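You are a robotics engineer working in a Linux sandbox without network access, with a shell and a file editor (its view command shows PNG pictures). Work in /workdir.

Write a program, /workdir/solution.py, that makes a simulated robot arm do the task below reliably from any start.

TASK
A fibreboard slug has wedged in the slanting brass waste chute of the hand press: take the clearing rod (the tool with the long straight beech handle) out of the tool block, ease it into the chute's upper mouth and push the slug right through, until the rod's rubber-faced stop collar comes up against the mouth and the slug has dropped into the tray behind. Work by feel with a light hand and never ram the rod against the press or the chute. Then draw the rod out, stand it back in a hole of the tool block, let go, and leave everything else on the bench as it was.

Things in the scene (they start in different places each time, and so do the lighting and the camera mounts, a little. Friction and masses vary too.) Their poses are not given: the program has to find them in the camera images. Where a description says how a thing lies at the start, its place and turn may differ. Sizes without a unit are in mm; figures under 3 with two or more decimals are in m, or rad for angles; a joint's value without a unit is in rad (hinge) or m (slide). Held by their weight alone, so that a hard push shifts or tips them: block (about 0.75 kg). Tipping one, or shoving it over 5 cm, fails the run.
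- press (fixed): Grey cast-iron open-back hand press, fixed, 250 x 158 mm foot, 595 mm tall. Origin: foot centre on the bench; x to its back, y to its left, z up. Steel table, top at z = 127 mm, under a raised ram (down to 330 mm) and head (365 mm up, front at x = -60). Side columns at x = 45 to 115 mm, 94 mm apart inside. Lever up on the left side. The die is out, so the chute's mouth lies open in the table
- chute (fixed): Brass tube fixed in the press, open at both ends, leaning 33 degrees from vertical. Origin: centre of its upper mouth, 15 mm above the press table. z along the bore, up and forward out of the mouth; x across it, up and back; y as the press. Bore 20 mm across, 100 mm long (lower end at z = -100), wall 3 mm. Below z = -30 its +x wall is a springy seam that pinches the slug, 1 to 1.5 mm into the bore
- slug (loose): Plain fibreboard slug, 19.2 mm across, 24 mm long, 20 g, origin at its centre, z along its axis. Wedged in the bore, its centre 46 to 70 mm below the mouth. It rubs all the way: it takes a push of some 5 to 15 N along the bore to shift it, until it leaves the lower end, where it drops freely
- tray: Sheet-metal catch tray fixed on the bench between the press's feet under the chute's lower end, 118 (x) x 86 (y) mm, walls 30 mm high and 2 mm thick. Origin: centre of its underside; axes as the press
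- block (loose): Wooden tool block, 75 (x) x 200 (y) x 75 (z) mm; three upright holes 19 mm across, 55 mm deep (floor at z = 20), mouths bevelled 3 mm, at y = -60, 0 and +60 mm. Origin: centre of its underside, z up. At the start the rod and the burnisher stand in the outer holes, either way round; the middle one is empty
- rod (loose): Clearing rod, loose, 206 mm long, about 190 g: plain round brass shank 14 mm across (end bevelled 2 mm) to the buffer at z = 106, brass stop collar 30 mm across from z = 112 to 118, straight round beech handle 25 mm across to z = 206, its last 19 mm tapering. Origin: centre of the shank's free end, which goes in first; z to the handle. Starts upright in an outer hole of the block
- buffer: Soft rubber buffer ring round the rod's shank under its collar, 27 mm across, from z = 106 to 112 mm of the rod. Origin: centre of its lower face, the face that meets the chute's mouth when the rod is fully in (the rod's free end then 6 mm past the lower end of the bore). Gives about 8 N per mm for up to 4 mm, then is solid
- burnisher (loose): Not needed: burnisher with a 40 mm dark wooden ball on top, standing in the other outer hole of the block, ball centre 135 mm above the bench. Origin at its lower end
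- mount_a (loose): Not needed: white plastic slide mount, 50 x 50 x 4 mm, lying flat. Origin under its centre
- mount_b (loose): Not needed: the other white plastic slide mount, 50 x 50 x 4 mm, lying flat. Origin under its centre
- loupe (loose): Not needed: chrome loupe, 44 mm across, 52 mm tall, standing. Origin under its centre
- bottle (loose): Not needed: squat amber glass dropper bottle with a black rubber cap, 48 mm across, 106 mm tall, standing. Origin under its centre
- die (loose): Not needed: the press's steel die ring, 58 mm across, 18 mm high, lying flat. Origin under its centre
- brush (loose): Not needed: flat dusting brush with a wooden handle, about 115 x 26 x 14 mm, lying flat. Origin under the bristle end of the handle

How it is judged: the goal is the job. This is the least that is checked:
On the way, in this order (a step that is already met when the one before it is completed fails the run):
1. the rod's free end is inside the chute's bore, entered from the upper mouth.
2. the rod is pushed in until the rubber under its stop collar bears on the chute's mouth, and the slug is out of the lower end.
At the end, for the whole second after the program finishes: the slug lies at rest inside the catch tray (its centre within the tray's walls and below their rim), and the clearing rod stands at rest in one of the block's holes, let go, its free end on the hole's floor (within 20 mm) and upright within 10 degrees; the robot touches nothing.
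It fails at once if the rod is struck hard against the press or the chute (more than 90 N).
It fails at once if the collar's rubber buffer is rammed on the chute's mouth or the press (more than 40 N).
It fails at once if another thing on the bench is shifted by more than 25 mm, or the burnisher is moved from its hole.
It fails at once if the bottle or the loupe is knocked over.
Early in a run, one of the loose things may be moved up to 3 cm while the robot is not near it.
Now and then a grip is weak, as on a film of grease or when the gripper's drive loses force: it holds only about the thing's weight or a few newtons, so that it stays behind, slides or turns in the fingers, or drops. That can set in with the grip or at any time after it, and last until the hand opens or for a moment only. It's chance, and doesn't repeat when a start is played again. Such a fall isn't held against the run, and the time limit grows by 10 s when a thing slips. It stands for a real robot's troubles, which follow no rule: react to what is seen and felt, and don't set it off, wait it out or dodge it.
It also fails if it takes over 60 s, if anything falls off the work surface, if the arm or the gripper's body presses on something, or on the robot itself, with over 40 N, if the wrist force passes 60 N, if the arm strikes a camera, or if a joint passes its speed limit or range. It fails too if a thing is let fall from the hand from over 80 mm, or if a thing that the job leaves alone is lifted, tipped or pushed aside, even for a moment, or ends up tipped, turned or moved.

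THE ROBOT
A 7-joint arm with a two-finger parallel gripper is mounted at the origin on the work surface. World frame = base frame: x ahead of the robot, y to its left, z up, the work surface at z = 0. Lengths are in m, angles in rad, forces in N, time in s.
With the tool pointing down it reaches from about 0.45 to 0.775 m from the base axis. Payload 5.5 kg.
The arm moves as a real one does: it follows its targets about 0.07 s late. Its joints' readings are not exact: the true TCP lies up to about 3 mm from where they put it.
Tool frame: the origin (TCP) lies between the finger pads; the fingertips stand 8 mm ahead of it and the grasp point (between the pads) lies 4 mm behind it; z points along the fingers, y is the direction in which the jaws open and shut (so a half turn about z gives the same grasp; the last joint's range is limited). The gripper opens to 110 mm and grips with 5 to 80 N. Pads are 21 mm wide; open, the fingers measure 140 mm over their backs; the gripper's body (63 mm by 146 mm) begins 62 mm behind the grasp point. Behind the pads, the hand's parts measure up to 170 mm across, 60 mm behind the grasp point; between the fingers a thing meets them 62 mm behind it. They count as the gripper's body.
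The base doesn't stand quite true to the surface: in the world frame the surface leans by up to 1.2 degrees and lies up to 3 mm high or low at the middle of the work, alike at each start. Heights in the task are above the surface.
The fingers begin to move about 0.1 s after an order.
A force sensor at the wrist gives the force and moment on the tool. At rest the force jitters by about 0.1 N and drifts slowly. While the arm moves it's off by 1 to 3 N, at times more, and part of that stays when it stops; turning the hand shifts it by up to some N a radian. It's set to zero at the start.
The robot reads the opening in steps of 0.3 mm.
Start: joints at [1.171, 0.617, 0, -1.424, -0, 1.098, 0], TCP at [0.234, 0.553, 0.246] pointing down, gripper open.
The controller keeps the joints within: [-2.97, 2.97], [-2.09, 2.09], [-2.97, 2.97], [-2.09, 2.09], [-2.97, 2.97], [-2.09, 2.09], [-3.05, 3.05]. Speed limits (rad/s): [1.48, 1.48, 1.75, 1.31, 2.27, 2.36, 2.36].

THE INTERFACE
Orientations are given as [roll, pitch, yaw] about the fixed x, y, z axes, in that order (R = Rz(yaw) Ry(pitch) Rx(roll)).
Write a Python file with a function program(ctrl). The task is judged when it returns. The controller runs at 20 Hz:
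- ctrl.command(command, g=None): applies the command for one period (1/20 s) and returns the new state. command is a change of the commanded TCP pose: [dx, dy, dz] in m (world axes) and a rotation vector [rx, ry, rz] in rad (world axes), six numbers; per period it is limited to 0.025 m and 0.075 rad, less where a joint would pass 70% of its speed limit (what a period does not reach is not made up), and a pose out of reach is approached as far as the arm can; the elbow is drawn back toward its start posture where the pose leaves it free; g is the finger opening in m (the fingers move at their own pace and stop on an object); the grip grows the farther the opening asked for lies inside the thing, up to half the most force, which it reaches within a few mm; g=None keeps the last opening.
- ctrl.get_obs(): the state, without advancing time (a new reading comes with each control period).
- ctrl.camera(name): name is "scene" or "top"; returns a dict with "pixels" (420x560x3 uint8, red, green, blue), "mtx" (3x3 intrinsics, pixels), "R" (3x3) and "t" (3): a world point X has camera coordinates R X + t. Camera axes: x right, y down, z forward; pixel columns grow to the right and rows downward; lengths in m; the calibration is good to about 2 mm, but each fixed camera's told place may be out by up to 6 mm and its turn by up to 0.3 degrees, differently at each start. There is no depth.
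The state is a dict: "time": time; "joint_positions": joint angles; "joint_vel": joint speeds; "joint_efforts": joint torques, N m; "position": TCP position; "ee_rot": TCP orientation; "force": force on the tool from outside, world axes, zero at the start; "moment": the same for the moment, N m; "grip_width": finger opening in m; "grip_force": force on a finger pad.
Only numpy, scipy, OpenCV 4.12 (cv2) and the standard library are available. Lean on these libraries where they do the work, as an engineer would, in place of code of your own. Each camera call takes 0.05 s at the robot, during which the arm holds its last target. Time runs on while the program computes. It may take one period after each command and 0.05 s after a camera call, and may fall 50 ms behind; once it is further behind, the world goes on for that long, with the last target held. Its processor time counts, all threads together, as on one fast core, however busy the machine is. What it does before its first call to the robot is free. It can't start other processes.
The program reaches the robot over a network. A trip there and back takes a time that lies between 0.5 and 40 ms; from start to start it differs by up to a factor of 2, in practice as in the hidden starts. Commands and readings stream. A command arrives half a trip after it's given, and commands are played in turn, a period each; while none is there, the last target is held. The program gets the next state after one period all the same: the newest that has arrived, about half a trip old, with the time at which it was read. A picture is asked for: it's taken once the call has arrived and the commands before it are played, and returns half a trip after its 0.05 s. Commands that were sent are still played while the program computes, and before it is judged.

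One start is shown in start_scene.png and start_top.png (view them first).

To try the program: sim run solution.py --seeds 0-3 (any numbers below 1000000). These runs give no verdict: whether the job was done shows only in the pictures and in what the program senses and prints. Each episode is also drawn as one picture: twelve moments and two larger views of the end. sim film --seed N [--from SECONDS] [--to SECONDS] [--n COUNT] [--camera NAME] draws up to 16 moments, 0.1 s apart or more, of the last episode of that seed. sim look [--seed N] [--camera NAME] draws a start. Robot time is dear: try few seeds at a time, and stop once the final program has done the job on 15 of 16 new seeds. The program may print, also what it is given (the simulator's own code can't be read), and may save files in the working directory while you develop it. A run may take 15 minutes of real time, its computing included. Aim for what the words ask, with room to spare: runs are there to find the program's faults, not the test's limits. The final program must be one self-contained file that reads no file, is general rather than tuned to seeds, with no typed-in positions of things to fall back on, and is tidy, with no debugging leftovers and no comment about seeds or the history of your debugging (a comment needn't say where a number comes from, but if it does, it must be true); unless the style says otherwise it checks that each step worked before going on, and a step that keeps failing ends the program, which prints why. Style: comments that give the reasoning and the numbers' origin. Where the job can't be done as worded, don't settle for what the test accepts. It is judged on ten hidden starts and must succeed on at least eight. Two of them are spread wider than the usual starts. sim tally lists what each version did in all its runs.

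```bash
cd /workdir; ls -la; sim --help; sim run --help; sim film --help; sim look --help; nproc; python3 -V
```

View /workdir/start_scene.png

View /workdir/start_top.png

```text
total 608
drwxr-xr-x  3 agent agent   4096 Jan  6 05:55 .
drwxr-xr-x 23 root  root    4096 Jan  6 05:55 ..
drwxr-xr-x  2 agent agent   4096 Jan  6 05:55 pics
-rw-r--r--  1 agent agent 314354 Jan  1  1970 start_scene.png
-rw-r--r--  1 agent agent 292000 Jan  1  1970 start_top.png
usage: sim [-h] {run,look,film,tally} ...

positional arguments:
  {run,look,film,tally}

options:
  -h, --help            show this help message and exit
usage: sim run [-h] [--seeds SEEDS] [--film] program

positional arguments:
  program

options:
  -h, --help     show this help message and exit
  --seeds SEEDS
  --film
usage: sim film [-h] [--seed SEED] [--from START] [--to STOP] [--n N]
                [--camera CAMERA]

options:
  -h, --help       show this help message and exit
  --seed SEED
  --from START
  --to STOP
  --n N
  --camera CAMERA
usage: sim look [-h] [--seed SEED] [--camera CAMERA]

options:
  -h, --help       show this help message and exit
  --seed SEED
  --camera CAMERA
4
Python 3.13.15
```

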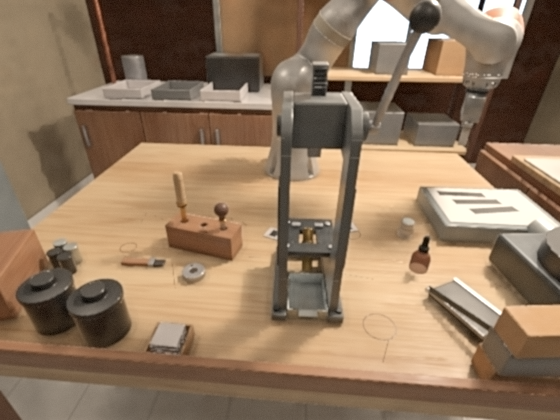

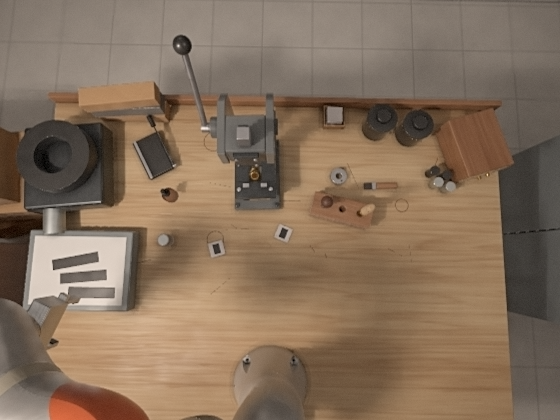

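```bash
cd /workdir; mkdir -p data dev; cat > dev/grab.py <<'E'
import numpy as np, pickle, time, os
def program(ctrl):
    o=ctrl.get_obs()
    d={n:ctrl.camera(n) for n in ("scene","top")}
    d['scene2']=ctrl.camera('scene'); d['top2']=ctrl.camera('top')
    d['obs']=o
    fn="/workdir/data/g_%d.pkl"%time.time_ns()
    pickle.dump(d,open(fn,'wb'))
    print(fn,o)
    for n in ("scene","top"):
        c=d[n]; print(n,c['mtx'],-np.array(c['R']).T@c['t'], c['R'])
E
time sim run dev/grab.py --seeds 0-1; ls data pics; sim look --seed 2; sim tally
```

```text
seed 0: ran (1.64 s)
  peaks (forces smoothed over 0.04 s; joint_speed as a share of its limit): {'wrist_N': 0.03, 'joint_speed': 0.0}
  printed:
    /workdir/data/g_1799216027472254470.pkl {'time': 0.0, 'joint_positions': array([ 1.17098422e+00,  6.17291333e-01,  3.02093434e-05, -1.42439352e+00,
            1.74023361e-08,  1.09825684e+00,  2.98665935e-05]), 'joint_vel': array([-1.54178768e-03, -8.15950489e-04, -1.09682724e-03,  4.24305063e-05,
            4.01464231e-04,  3.23775457e-03,  3.46733050e-04]), 'joint_efforts': array([-8.17459786e-01, -5.97550645e+01, -8.94731152e-01,  2.49968024e+01,
           -6.93432851e-01, -6.81635533e-02,  4.02632593e-02]), 'position': array([0.233543  , 0.55271376, 0.24551777]), 'ee_rot': array([ 3.14157510e+00,  1.65096367e-03, -1.97061370e+00]), 'force': array([0., 0., 0.]), 'moment': array([-0.00411618, -0.0026625 , -0.00619139]), 'grip_force': 0.0, 'grip_width': 0.110514}
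    scene [[326.36432982   0.         272.22728052]
     [  0.         326.36432982 210.07589403]
     [  0.           0.           1.        ]] [1.29403307 0.0495184  0.59203806] [[-0.11950954  0.99283253 -0.00101951]
     [ 0.55595724  0.06607101 -0.82858081]
     [-0.82257462 -0.09959012 -0.55986855]]
    top [[355.93625319   0.         281.30225002]
     [  0.         355.93625319 209.9057508 ]
     [  0.           0.           1.        ]] [ 0.43470609 -0.03821351  1.23677828] [[-0.00719177 -0.99989927  0.0122364 ]
     [-0.99162897  0.00555362 -0.12900053]
     [ 0.12891958 -0.01306171 -0.99156903]]
seed 1: ran (1.61 s)
  peaks (forces smoothed over 0.04 s; joint_speed as a share of its limit): {'wrist_N': 0.03, 'joint_speed': 0.0}
  printed:
    /workdir/data/g_1799216027274059772.pkl {'time': 0.0, 'joint_positions': array([ 1.17100342e+00,  6.17308926e-01,  3.43789875e-06, -1.42441263e+00,
            5.44022218e-06,  1.09830761e+00, -8.07700207e-06]), 'joint_vel': array([-0.00130756, -0.0002211 ,  0.00195912,  0.00142811,  0.00060253,
            0.00202193,  0.00080563]), 'joint_efforts': array([-8.11599787e-01, -5.97114606e+01, -8.73769141e-01,  2.50487080e+01,
           -6.54591001e-01, -5.14165796e-02,  3.95805386e-02]), 'position': array([0.23353524, 0.55269019, 0.24550037]), 'ee_rot': array([ 3.14158583e+00,  1.56348681e-03, -1.97058084e+00]), 'force': array([0., 0., 0.]), 'moment': array([ 0.00610973, -0.01397878,  0.00413576]), 'grip_force': 0.0, 'grip_width': 0.110514}
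    scene [[326.36432982   0.         272.22728052]
     [  0.         326.36432982 210.07589403]
     [  0.           0.           1.        ]] [1.29612914 0.02771184 0.55384067] [[-7.77151645e-02  9.96975459e-01 -5.35435186e-04]
     [ 5.33964829e-01  4.11695063e-02 -8.44503779e-01]
     [-8.41927500e-01 -6.59166537e-02 -5.35549326e-01]]
    top [[355.93625319   0.         281.30225002]
     [  0.         355.93625319 209.9057508 ]
     [  0.           0.           1.        ]] [ 0.41758552 -0.02742384  1.25804344] [[-0.01992639 -0.99977882  0.00672714]
     [-0.99027428  0.01880941 -0.13785155]
     [ 0.13769453 -0.0094086  -0.99043006]]
2 run
data:
g_1799216027274059772.pkl
g_1799216027472254470.pkl

pics:
picture: /workdir/pics/look_1.png
version 1, dev/grab.py: 2 runs, on seeds 0-1; peak wrist force 0 N, highest fall 0 mm, largest shift of a thing to be left alone 0 mm
The program as it stands hasn't run.

real	0m12.278s
user	0m0.085s
sys	0m0.035s
```

```bash
cd /workdir; rm data/*; cat > dev/grab.py <<'E'
import numpy as np, pickle, time, os
def program(ctrl):
    o=ctrl.get_obs()
    d={n:ctrl.camera(n) for n in ("scene","top")}
    d['scene2']=ctrl.camera('scene'); d['top2']=ctrl.camera('top')
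    fn="/workdir/data/g_%d.pkl"%time.time_ns()
    pickle.dump(d,open(fn,'wb'))
    print(fn)
E
sim run dev/grab.py --seeds 0-15 > log0; python3 - <<'E'
import re,os
t=open('/workdir/log0').read()
for s,f in re.findall(r'seed (\d+):.*?(/workdir/data/g_\d+.pkl)',t,re.S): os.rename(f,'/workdir/data/s%s.pkl'%s)
import pickle,cv2,numpy as np
for n in('top','scene'):
    ims=[pickle.load(open('/workdir/data/s%d.pkl'%i,'rb'))[n]['pixels'] for i in range(16)]
    if n=='top': ims=[i[20:300,90:490] for i in ims]
    else: ims=[i[80:380,80:520] for i in ims]
    cv2.imwrite('/workdir/pics/m_%s.png'%n,np.vstack([np.hstack(ims[i*4:i*4+4]) for i in range(4)])[...,::-1])
E
ls data pics; python3 -c "import cv2;print(cv2.imread('pics/look_1.png').shape)"
```

View /workdir/pics/m_top.png

View /workdir/pics/m_scene.png

View /workdir/pics/look_1.png

```text
data:
s0.pkl
s1.pkl
s10.pkl
s11.pkl
s12.pkl
s13.pkl
s14.pkl
s15.pkl
s2.pkl
s3.pkl
s4.pkl
s5.pkl
s6.pkl
s7.pkl
s8.pkl
s9.pkl

pics:
look_1.png
m_scene.png
m_top.png
(420, 560, 3)
```

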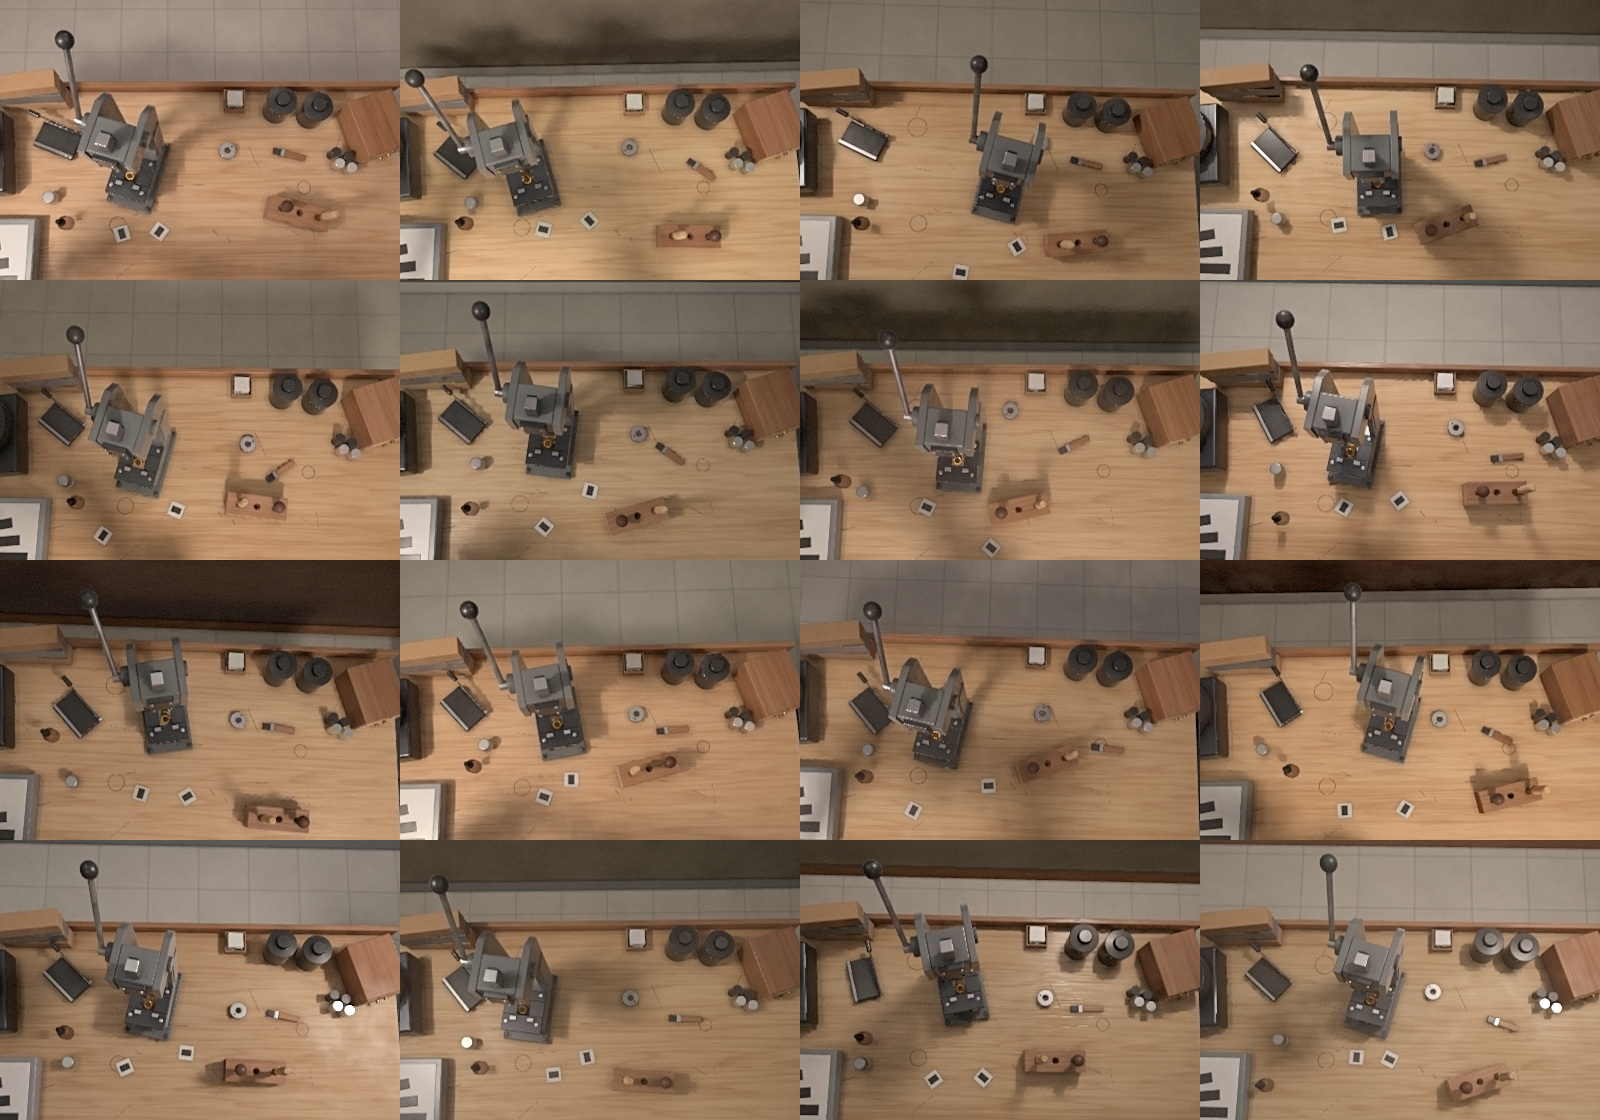

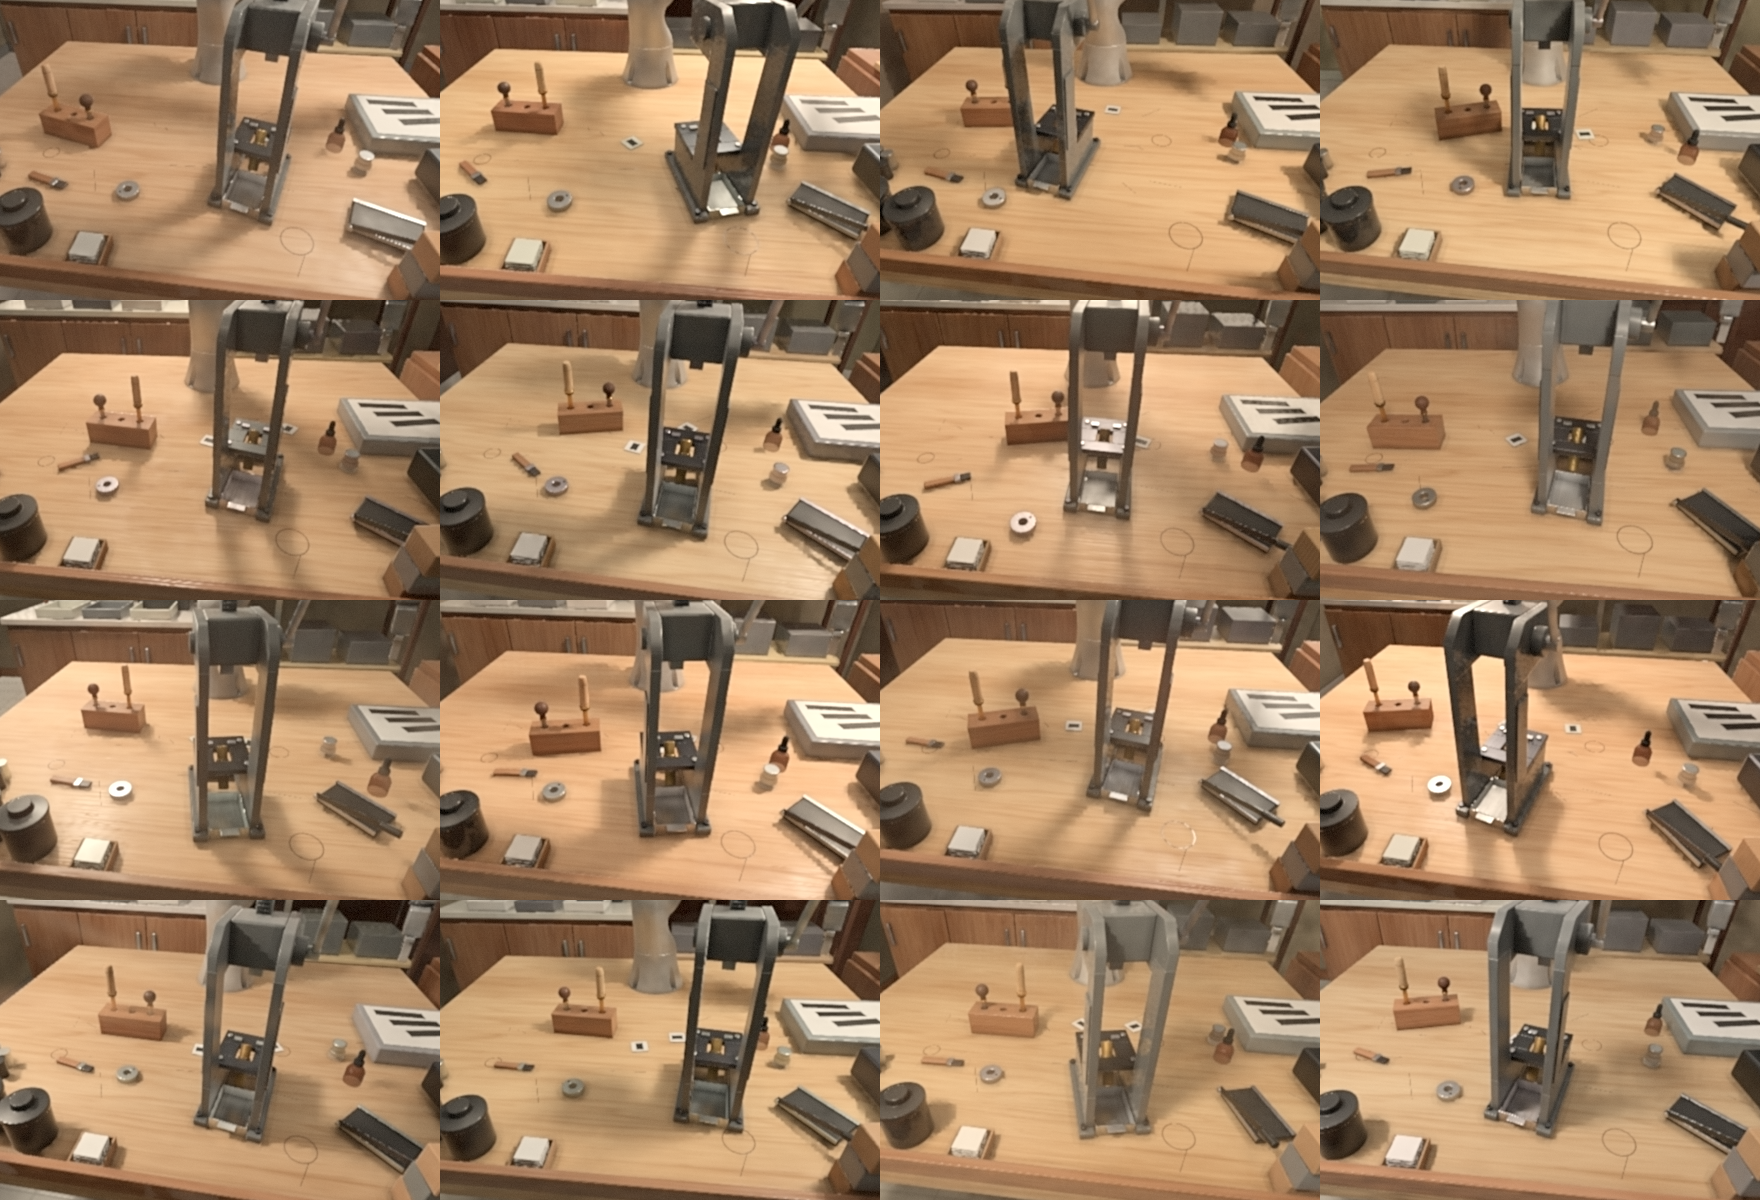

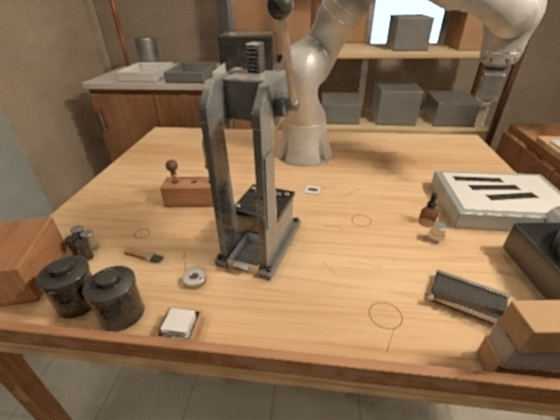

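```bash
cd /workdir; cat > dev/u.py <<'E'
import pickle,cv2,numpy as np
def load(i): return pickle.load(open('/workdir/data/s%d.pkl'%i,'rb'))
def save(n,im): cv2.imwrite('/workdir/pics/%s.png'%n,np.ascontiguousarray(im[...,::-1]) if im.ndim==3 else im)
def grid(ims,n): 
    ims=list(ims)
    while len(ims)%n: ims.append(ims[0]*0)
    return np.vstack([np.hstack(ims[i:i+n]) for i in range(0,len(ims),n)])
def crop(im,cx,cy,w,h,k):
    M=np.array([[k,0,-(cx-w/2)*k],[0,k,-(cy-h/2)*k]],float)
    return cv2.warpAffine(im,M,(int(w*k),int(h*k)),flags=cv2.INTER_CUBIC)
def proj(c,X):
    p=(np.atleast_2d(X)@np.array(c['R']).T+c['t'])@np.array(c['mtx']).T
    return p[:,:2]/p[:,2:]
def back(c,uv,z):
    R=np.array(c['R']);o=-R.T@c['t'];d=R.T@np.linalg.inv(c['mtx'])@[uv[0],uv[1],1]
    return o+d*(z-o[2])/d[2]
E
cd dev; python3 - <<'E'
from u import *
P={0:(220,196),1:(217,196),2:(291,208),5:(238,182),7:(241,190),10:(226,194)}
save('a',grid([crop(load(i)['top']['pixels'],u,v-15,100,130,6) for i,(u,v) in P.items()],3))
B={0:(392,232),2:(368,263),8:(368,277),12:(347,252),15:(368,265),14:(344,242)}
save('b',grid([crop(load(i)['top']['pixels'],u,v,100,70,6) for i,(u,v) in B.items()],3))
S={5:(325,190),1:(385,180),2:(255,170)}
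save('c',grid([crop(load(i)['scene']['pixels'],u,v,150,290,4) for i,(u,v) in S.items()],3))
d=load(0);print((d['top']['pixels'].astype(float)-d['top2']['pixels']).std(),(d['scene']['pixels'].astype(float)-d['scene2']['pixels']).std(),d['top'].keys())
E
```

View /workdir/pics/a.png

View /workdir/pics/b.png

View /workdir/pics/c.png

```text
2.0354646669825147 2.2934814935956696 dict_keys(['pixels', 'mtx', 'R', 't'])
```

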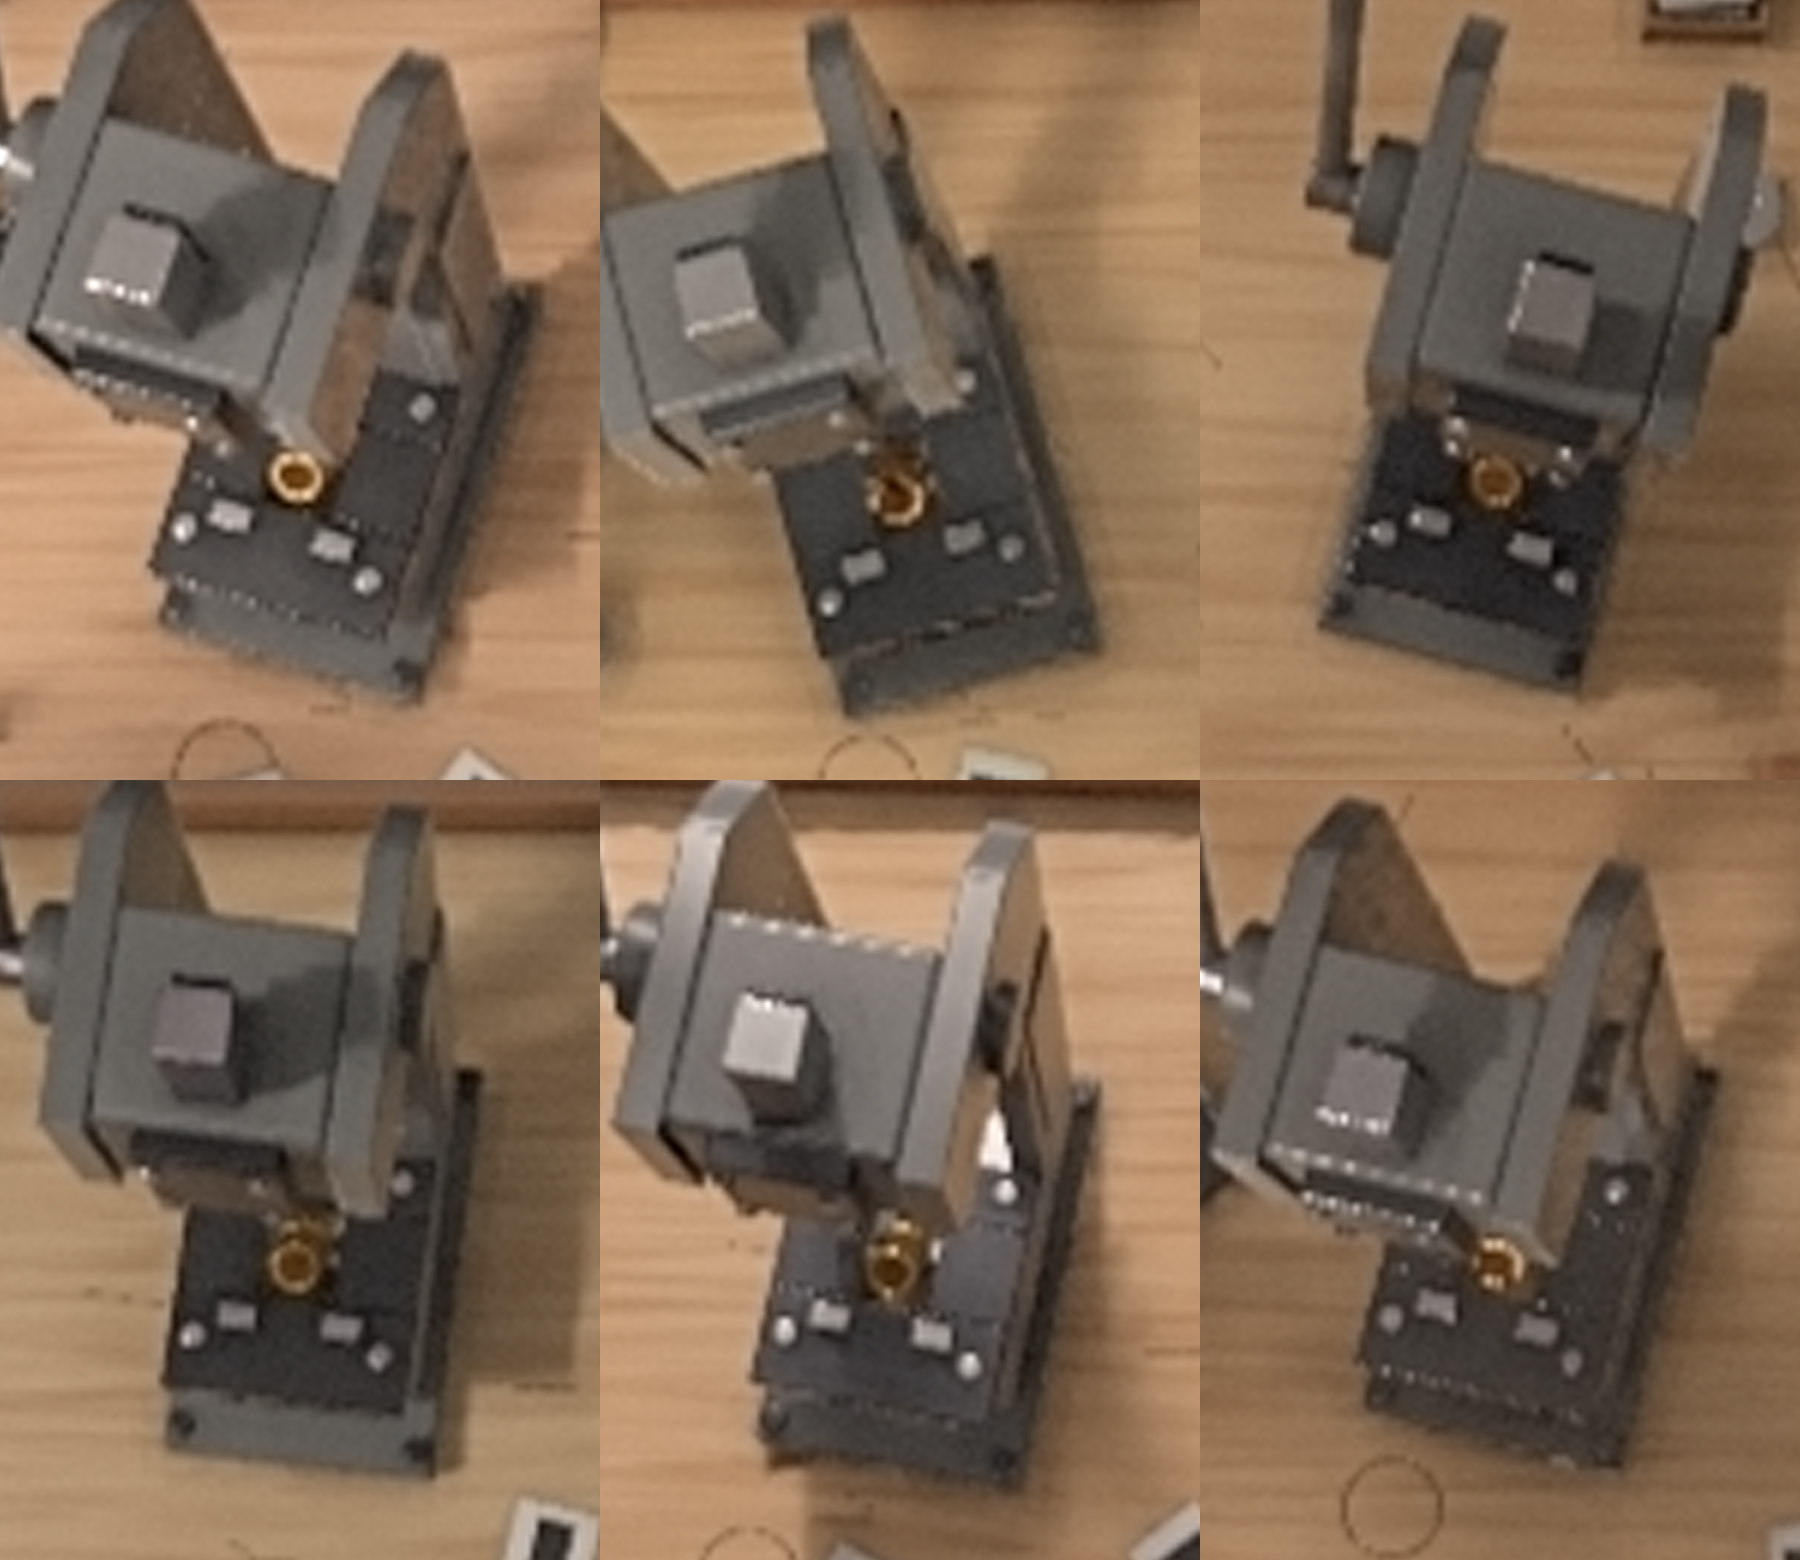

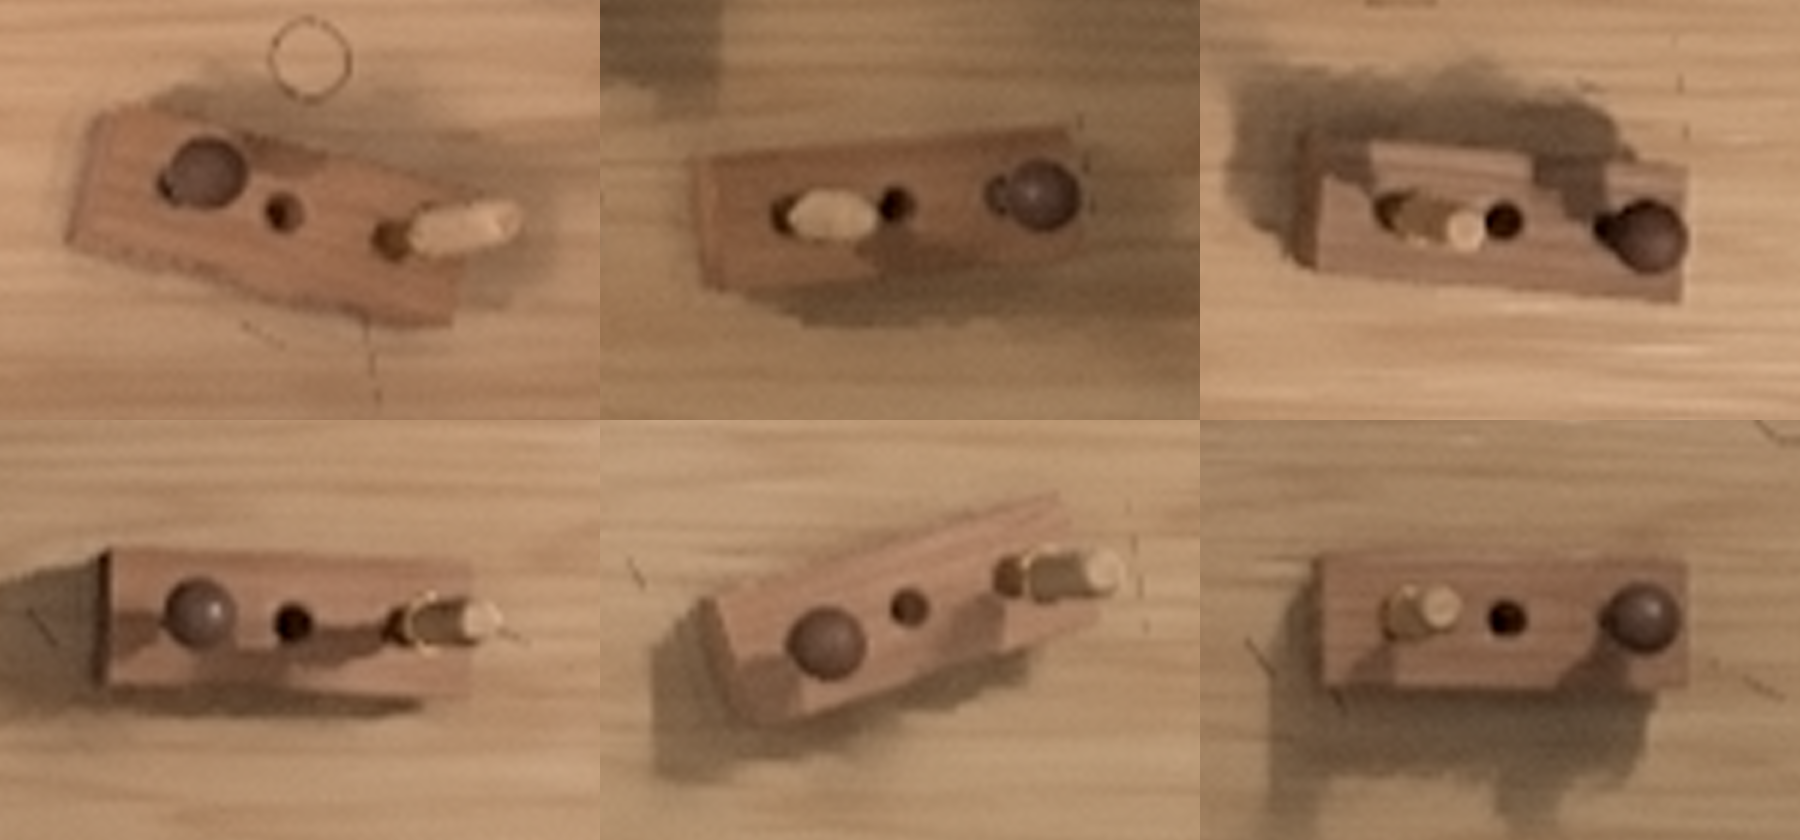

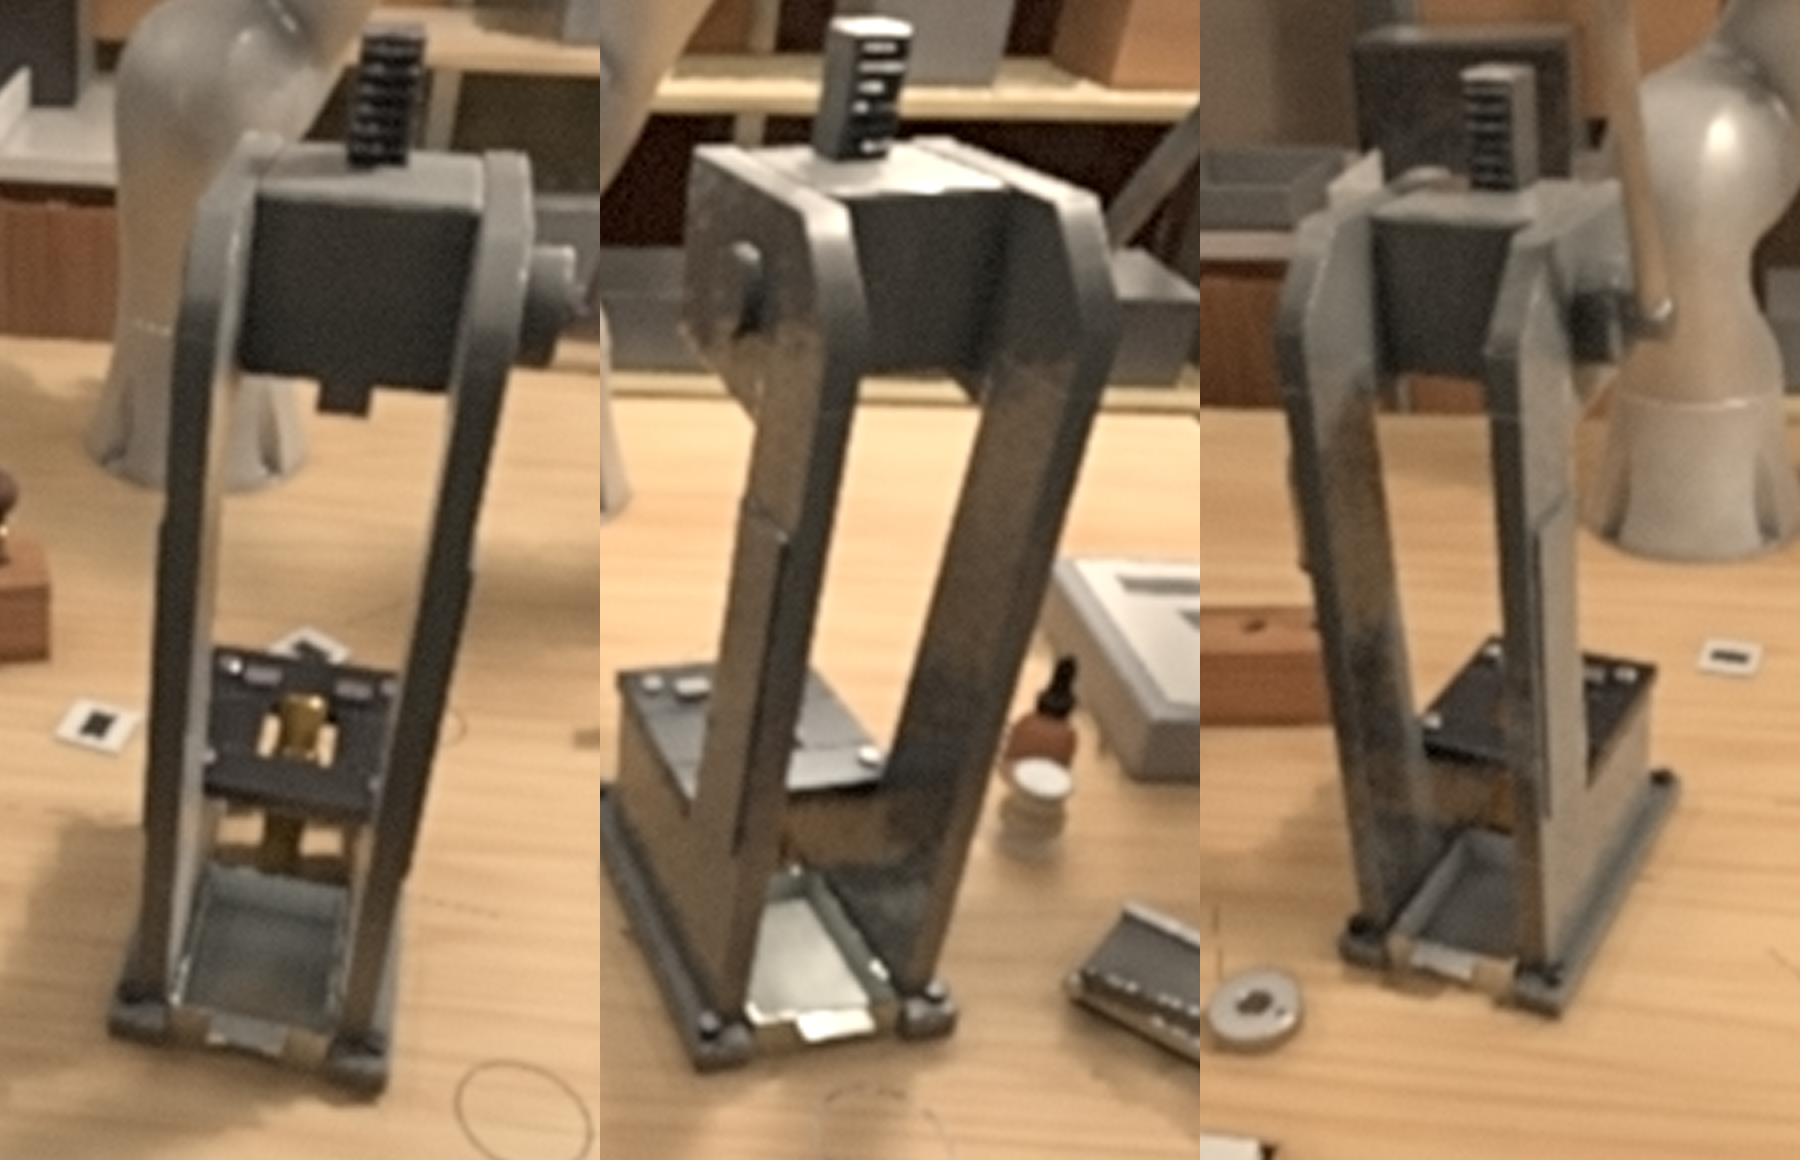

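```bash
cd /workdir/dev; cat > m1.py <<'E'
from u import *
from scipy import ndimage as ni, optimize as op
def rect(c,im,x,y,yaw,z,hx,hy,res):
    a=np.arange(hx,-hx-1e-9,-res);b=np.arange(hy,-hy-1e-9,-res)
    A,B=np.meshgrid(a,b,indexing='ij');cs,sn=np.cos(yaw),np.sin(yaw)
    X=np.stack([x+cs*A-sn*B,y+sn*A+cs*B,A*0+z],-1)
    uv=proj(c,X.reshape(-1,3)).reshape(*A.shape,2).astype('f')
    return cv2.remap(im,uv[...,0],uv[...,1],cv2.INTER_CUBIC)
def samp(im,uv): return ni.map_coordinates(im,[uv[:,1],uv[:,0]],order=1)
def pose(i):
    d=load(i);c=d['top'];im=(c['pixels'].astype('f')+d['top2']['pixels'])/2
    b=cv2.GaussianBlur(im,(0,0),.7)
    sat=(b[...,0]-b[...,2])/(b[...,0]+b[...,2]+10)
    yy,xx=np.mgrid[-14:15,-14:15];r=np.hypot(xx,yy);k=(r<4)/(r<4).sum();m=(r>7)&(r<14)&(yy>-2);k=k-1.5*m/m.sum()
    s=cv2.filter2D(sat,-1,k);v,u=np.unravel_index(s.argmax(),s.shape)
    s2=s.copy();s2[max(v-12,0):v+12,max(u-12,0):u+12]=-1
    p=back(c,(u,v),.142);g=im.mean(2);g=cv2.GaussianBlur(g,(0,0),1.5)-cv2.GaussianBlur(g,(0,0),3)
    F=np.array([[-.030,.028,.132],[-.030,-.028,.132],[-.041,.05,.13],[-.041,-.05,.13]])
    def f(q):
        cs,sn=np.cos(q[2]),np.sin(q[2]);R=np.array([[cs,-sn,0],[sn,cs,0],[0,0,1]])
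        return -samp(g,proj(c,F@R.T+[q[0],q[1],0])).sum()
    y0=min(np.arange(-.6,.6,.02),key=lambda a:f([p[0],p[1],a]))
    q0=np.array([p[0],p[1],y0]);q=op.minimize(f,q0,method='Nelder-Mead',options=dict(initial_simplex=np.vstack([q0,q0+np.diag([.002,.002,.02])]),xatol=1e-5)).x
    print(i,s.max().round(2),s2.max().round(2),p.round(4),q.round(4))
    return c,im,q
if __name__=='__main__':
    A=[pose(i) for i in range(16)]
    pickle.dump([a[2] for a in A],open('q0.pkl','wb'))
    out=[]
    for z in (.02,.127,.142,.5):
        m=np.median([rect(c,im,*q,z,.2,.11,.0005) for c,im,q in A],0).clip(0,255).astype('u1')
        for k in range(0,801,40): cv2.line(m,(0,k),(10,k),(0,255,0));cv2.putText(m,str(200-k//2),(12,k+4),0,.4,(0,255,0))
        for k in range(20,441,40): cv2.line(m,(k,790),(k,800),(0,255,0));cv2.putText(m,str(110-k//2),(k-10,785),0,.4,(0,255,0))
        out.append(m)
    save('a',np.hstack(out))
    save('b',grid([rect(c,im,*q,.142,.08,.08,.0005).clip(0,255).astype('u1') for c,im,q in A],6))
E
python3 m1.py
```

View /workdir/pics/a.png

View /workdir/pics/b.png

```text
0 0.32 0.29 [0.2736 0.7563 0.142 ] [0.2881 0.7468 0.1265]
1 0.32 0.29 [0.6148 0.1655 0.142 ] [0.6115 0.1687 0.2797]
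2 0.34 0.3 [0.2828 0.7576 0.142 ] [0.3042 0.7625 0.1842]
3 0.34 0.29 [0.1103 0.8174 0.142 ] [ 0.1012  0.7978 -0.5522]
4 0.28 0.26 [0.597  0.1358 0.142 ] [ 0.6019  0.138  -0.2272]
5 0.32 0.14 [0.6535 0.0871 0.142 ] [ 0.6547  0.09   -0.1401]
6 0.26 0.18 [0.501  0.7106 0.142 ] [0.4991 0.7083 0.7181]
7 0.34 0.25 [0.6243 0.102  0.142 ] [ 0.6279  0.1034 -0.158 ]
8 0.33 0.27 [0.6713 0.0273 0.142 ] [0.673  0.0286 0.1759]
9 0.31 0.19 [0.6673 0.0627 0.142 ] [0.6713 0.0651 0.1617]
10 0.22 0.2 [0.5953 0.1242 0.142 ] [ 0.6002  0.1217 -0.2118]
11 0.3 0.28 [ 0.6461 -0.0247  0.142 ] [ 0.6515 -0.0207 -0.2768]
12 0.35 0.3 [0.2711 0.756  0.142 ] [ 0.2764  0.7567 -0.4293]
13 0.25 0.14 [0.6425 0.1774 0.142 ] [ 0.643   0.1817 -0.1391]
14 0.32 0.22 [0.6832 0.0544 0.142 ] [0.6876 0.055  0.2126]
15 0.21 0.14 [0.6546 0.0427 0.142 ] [ 0.6602  0.0449 -0.2524]
```

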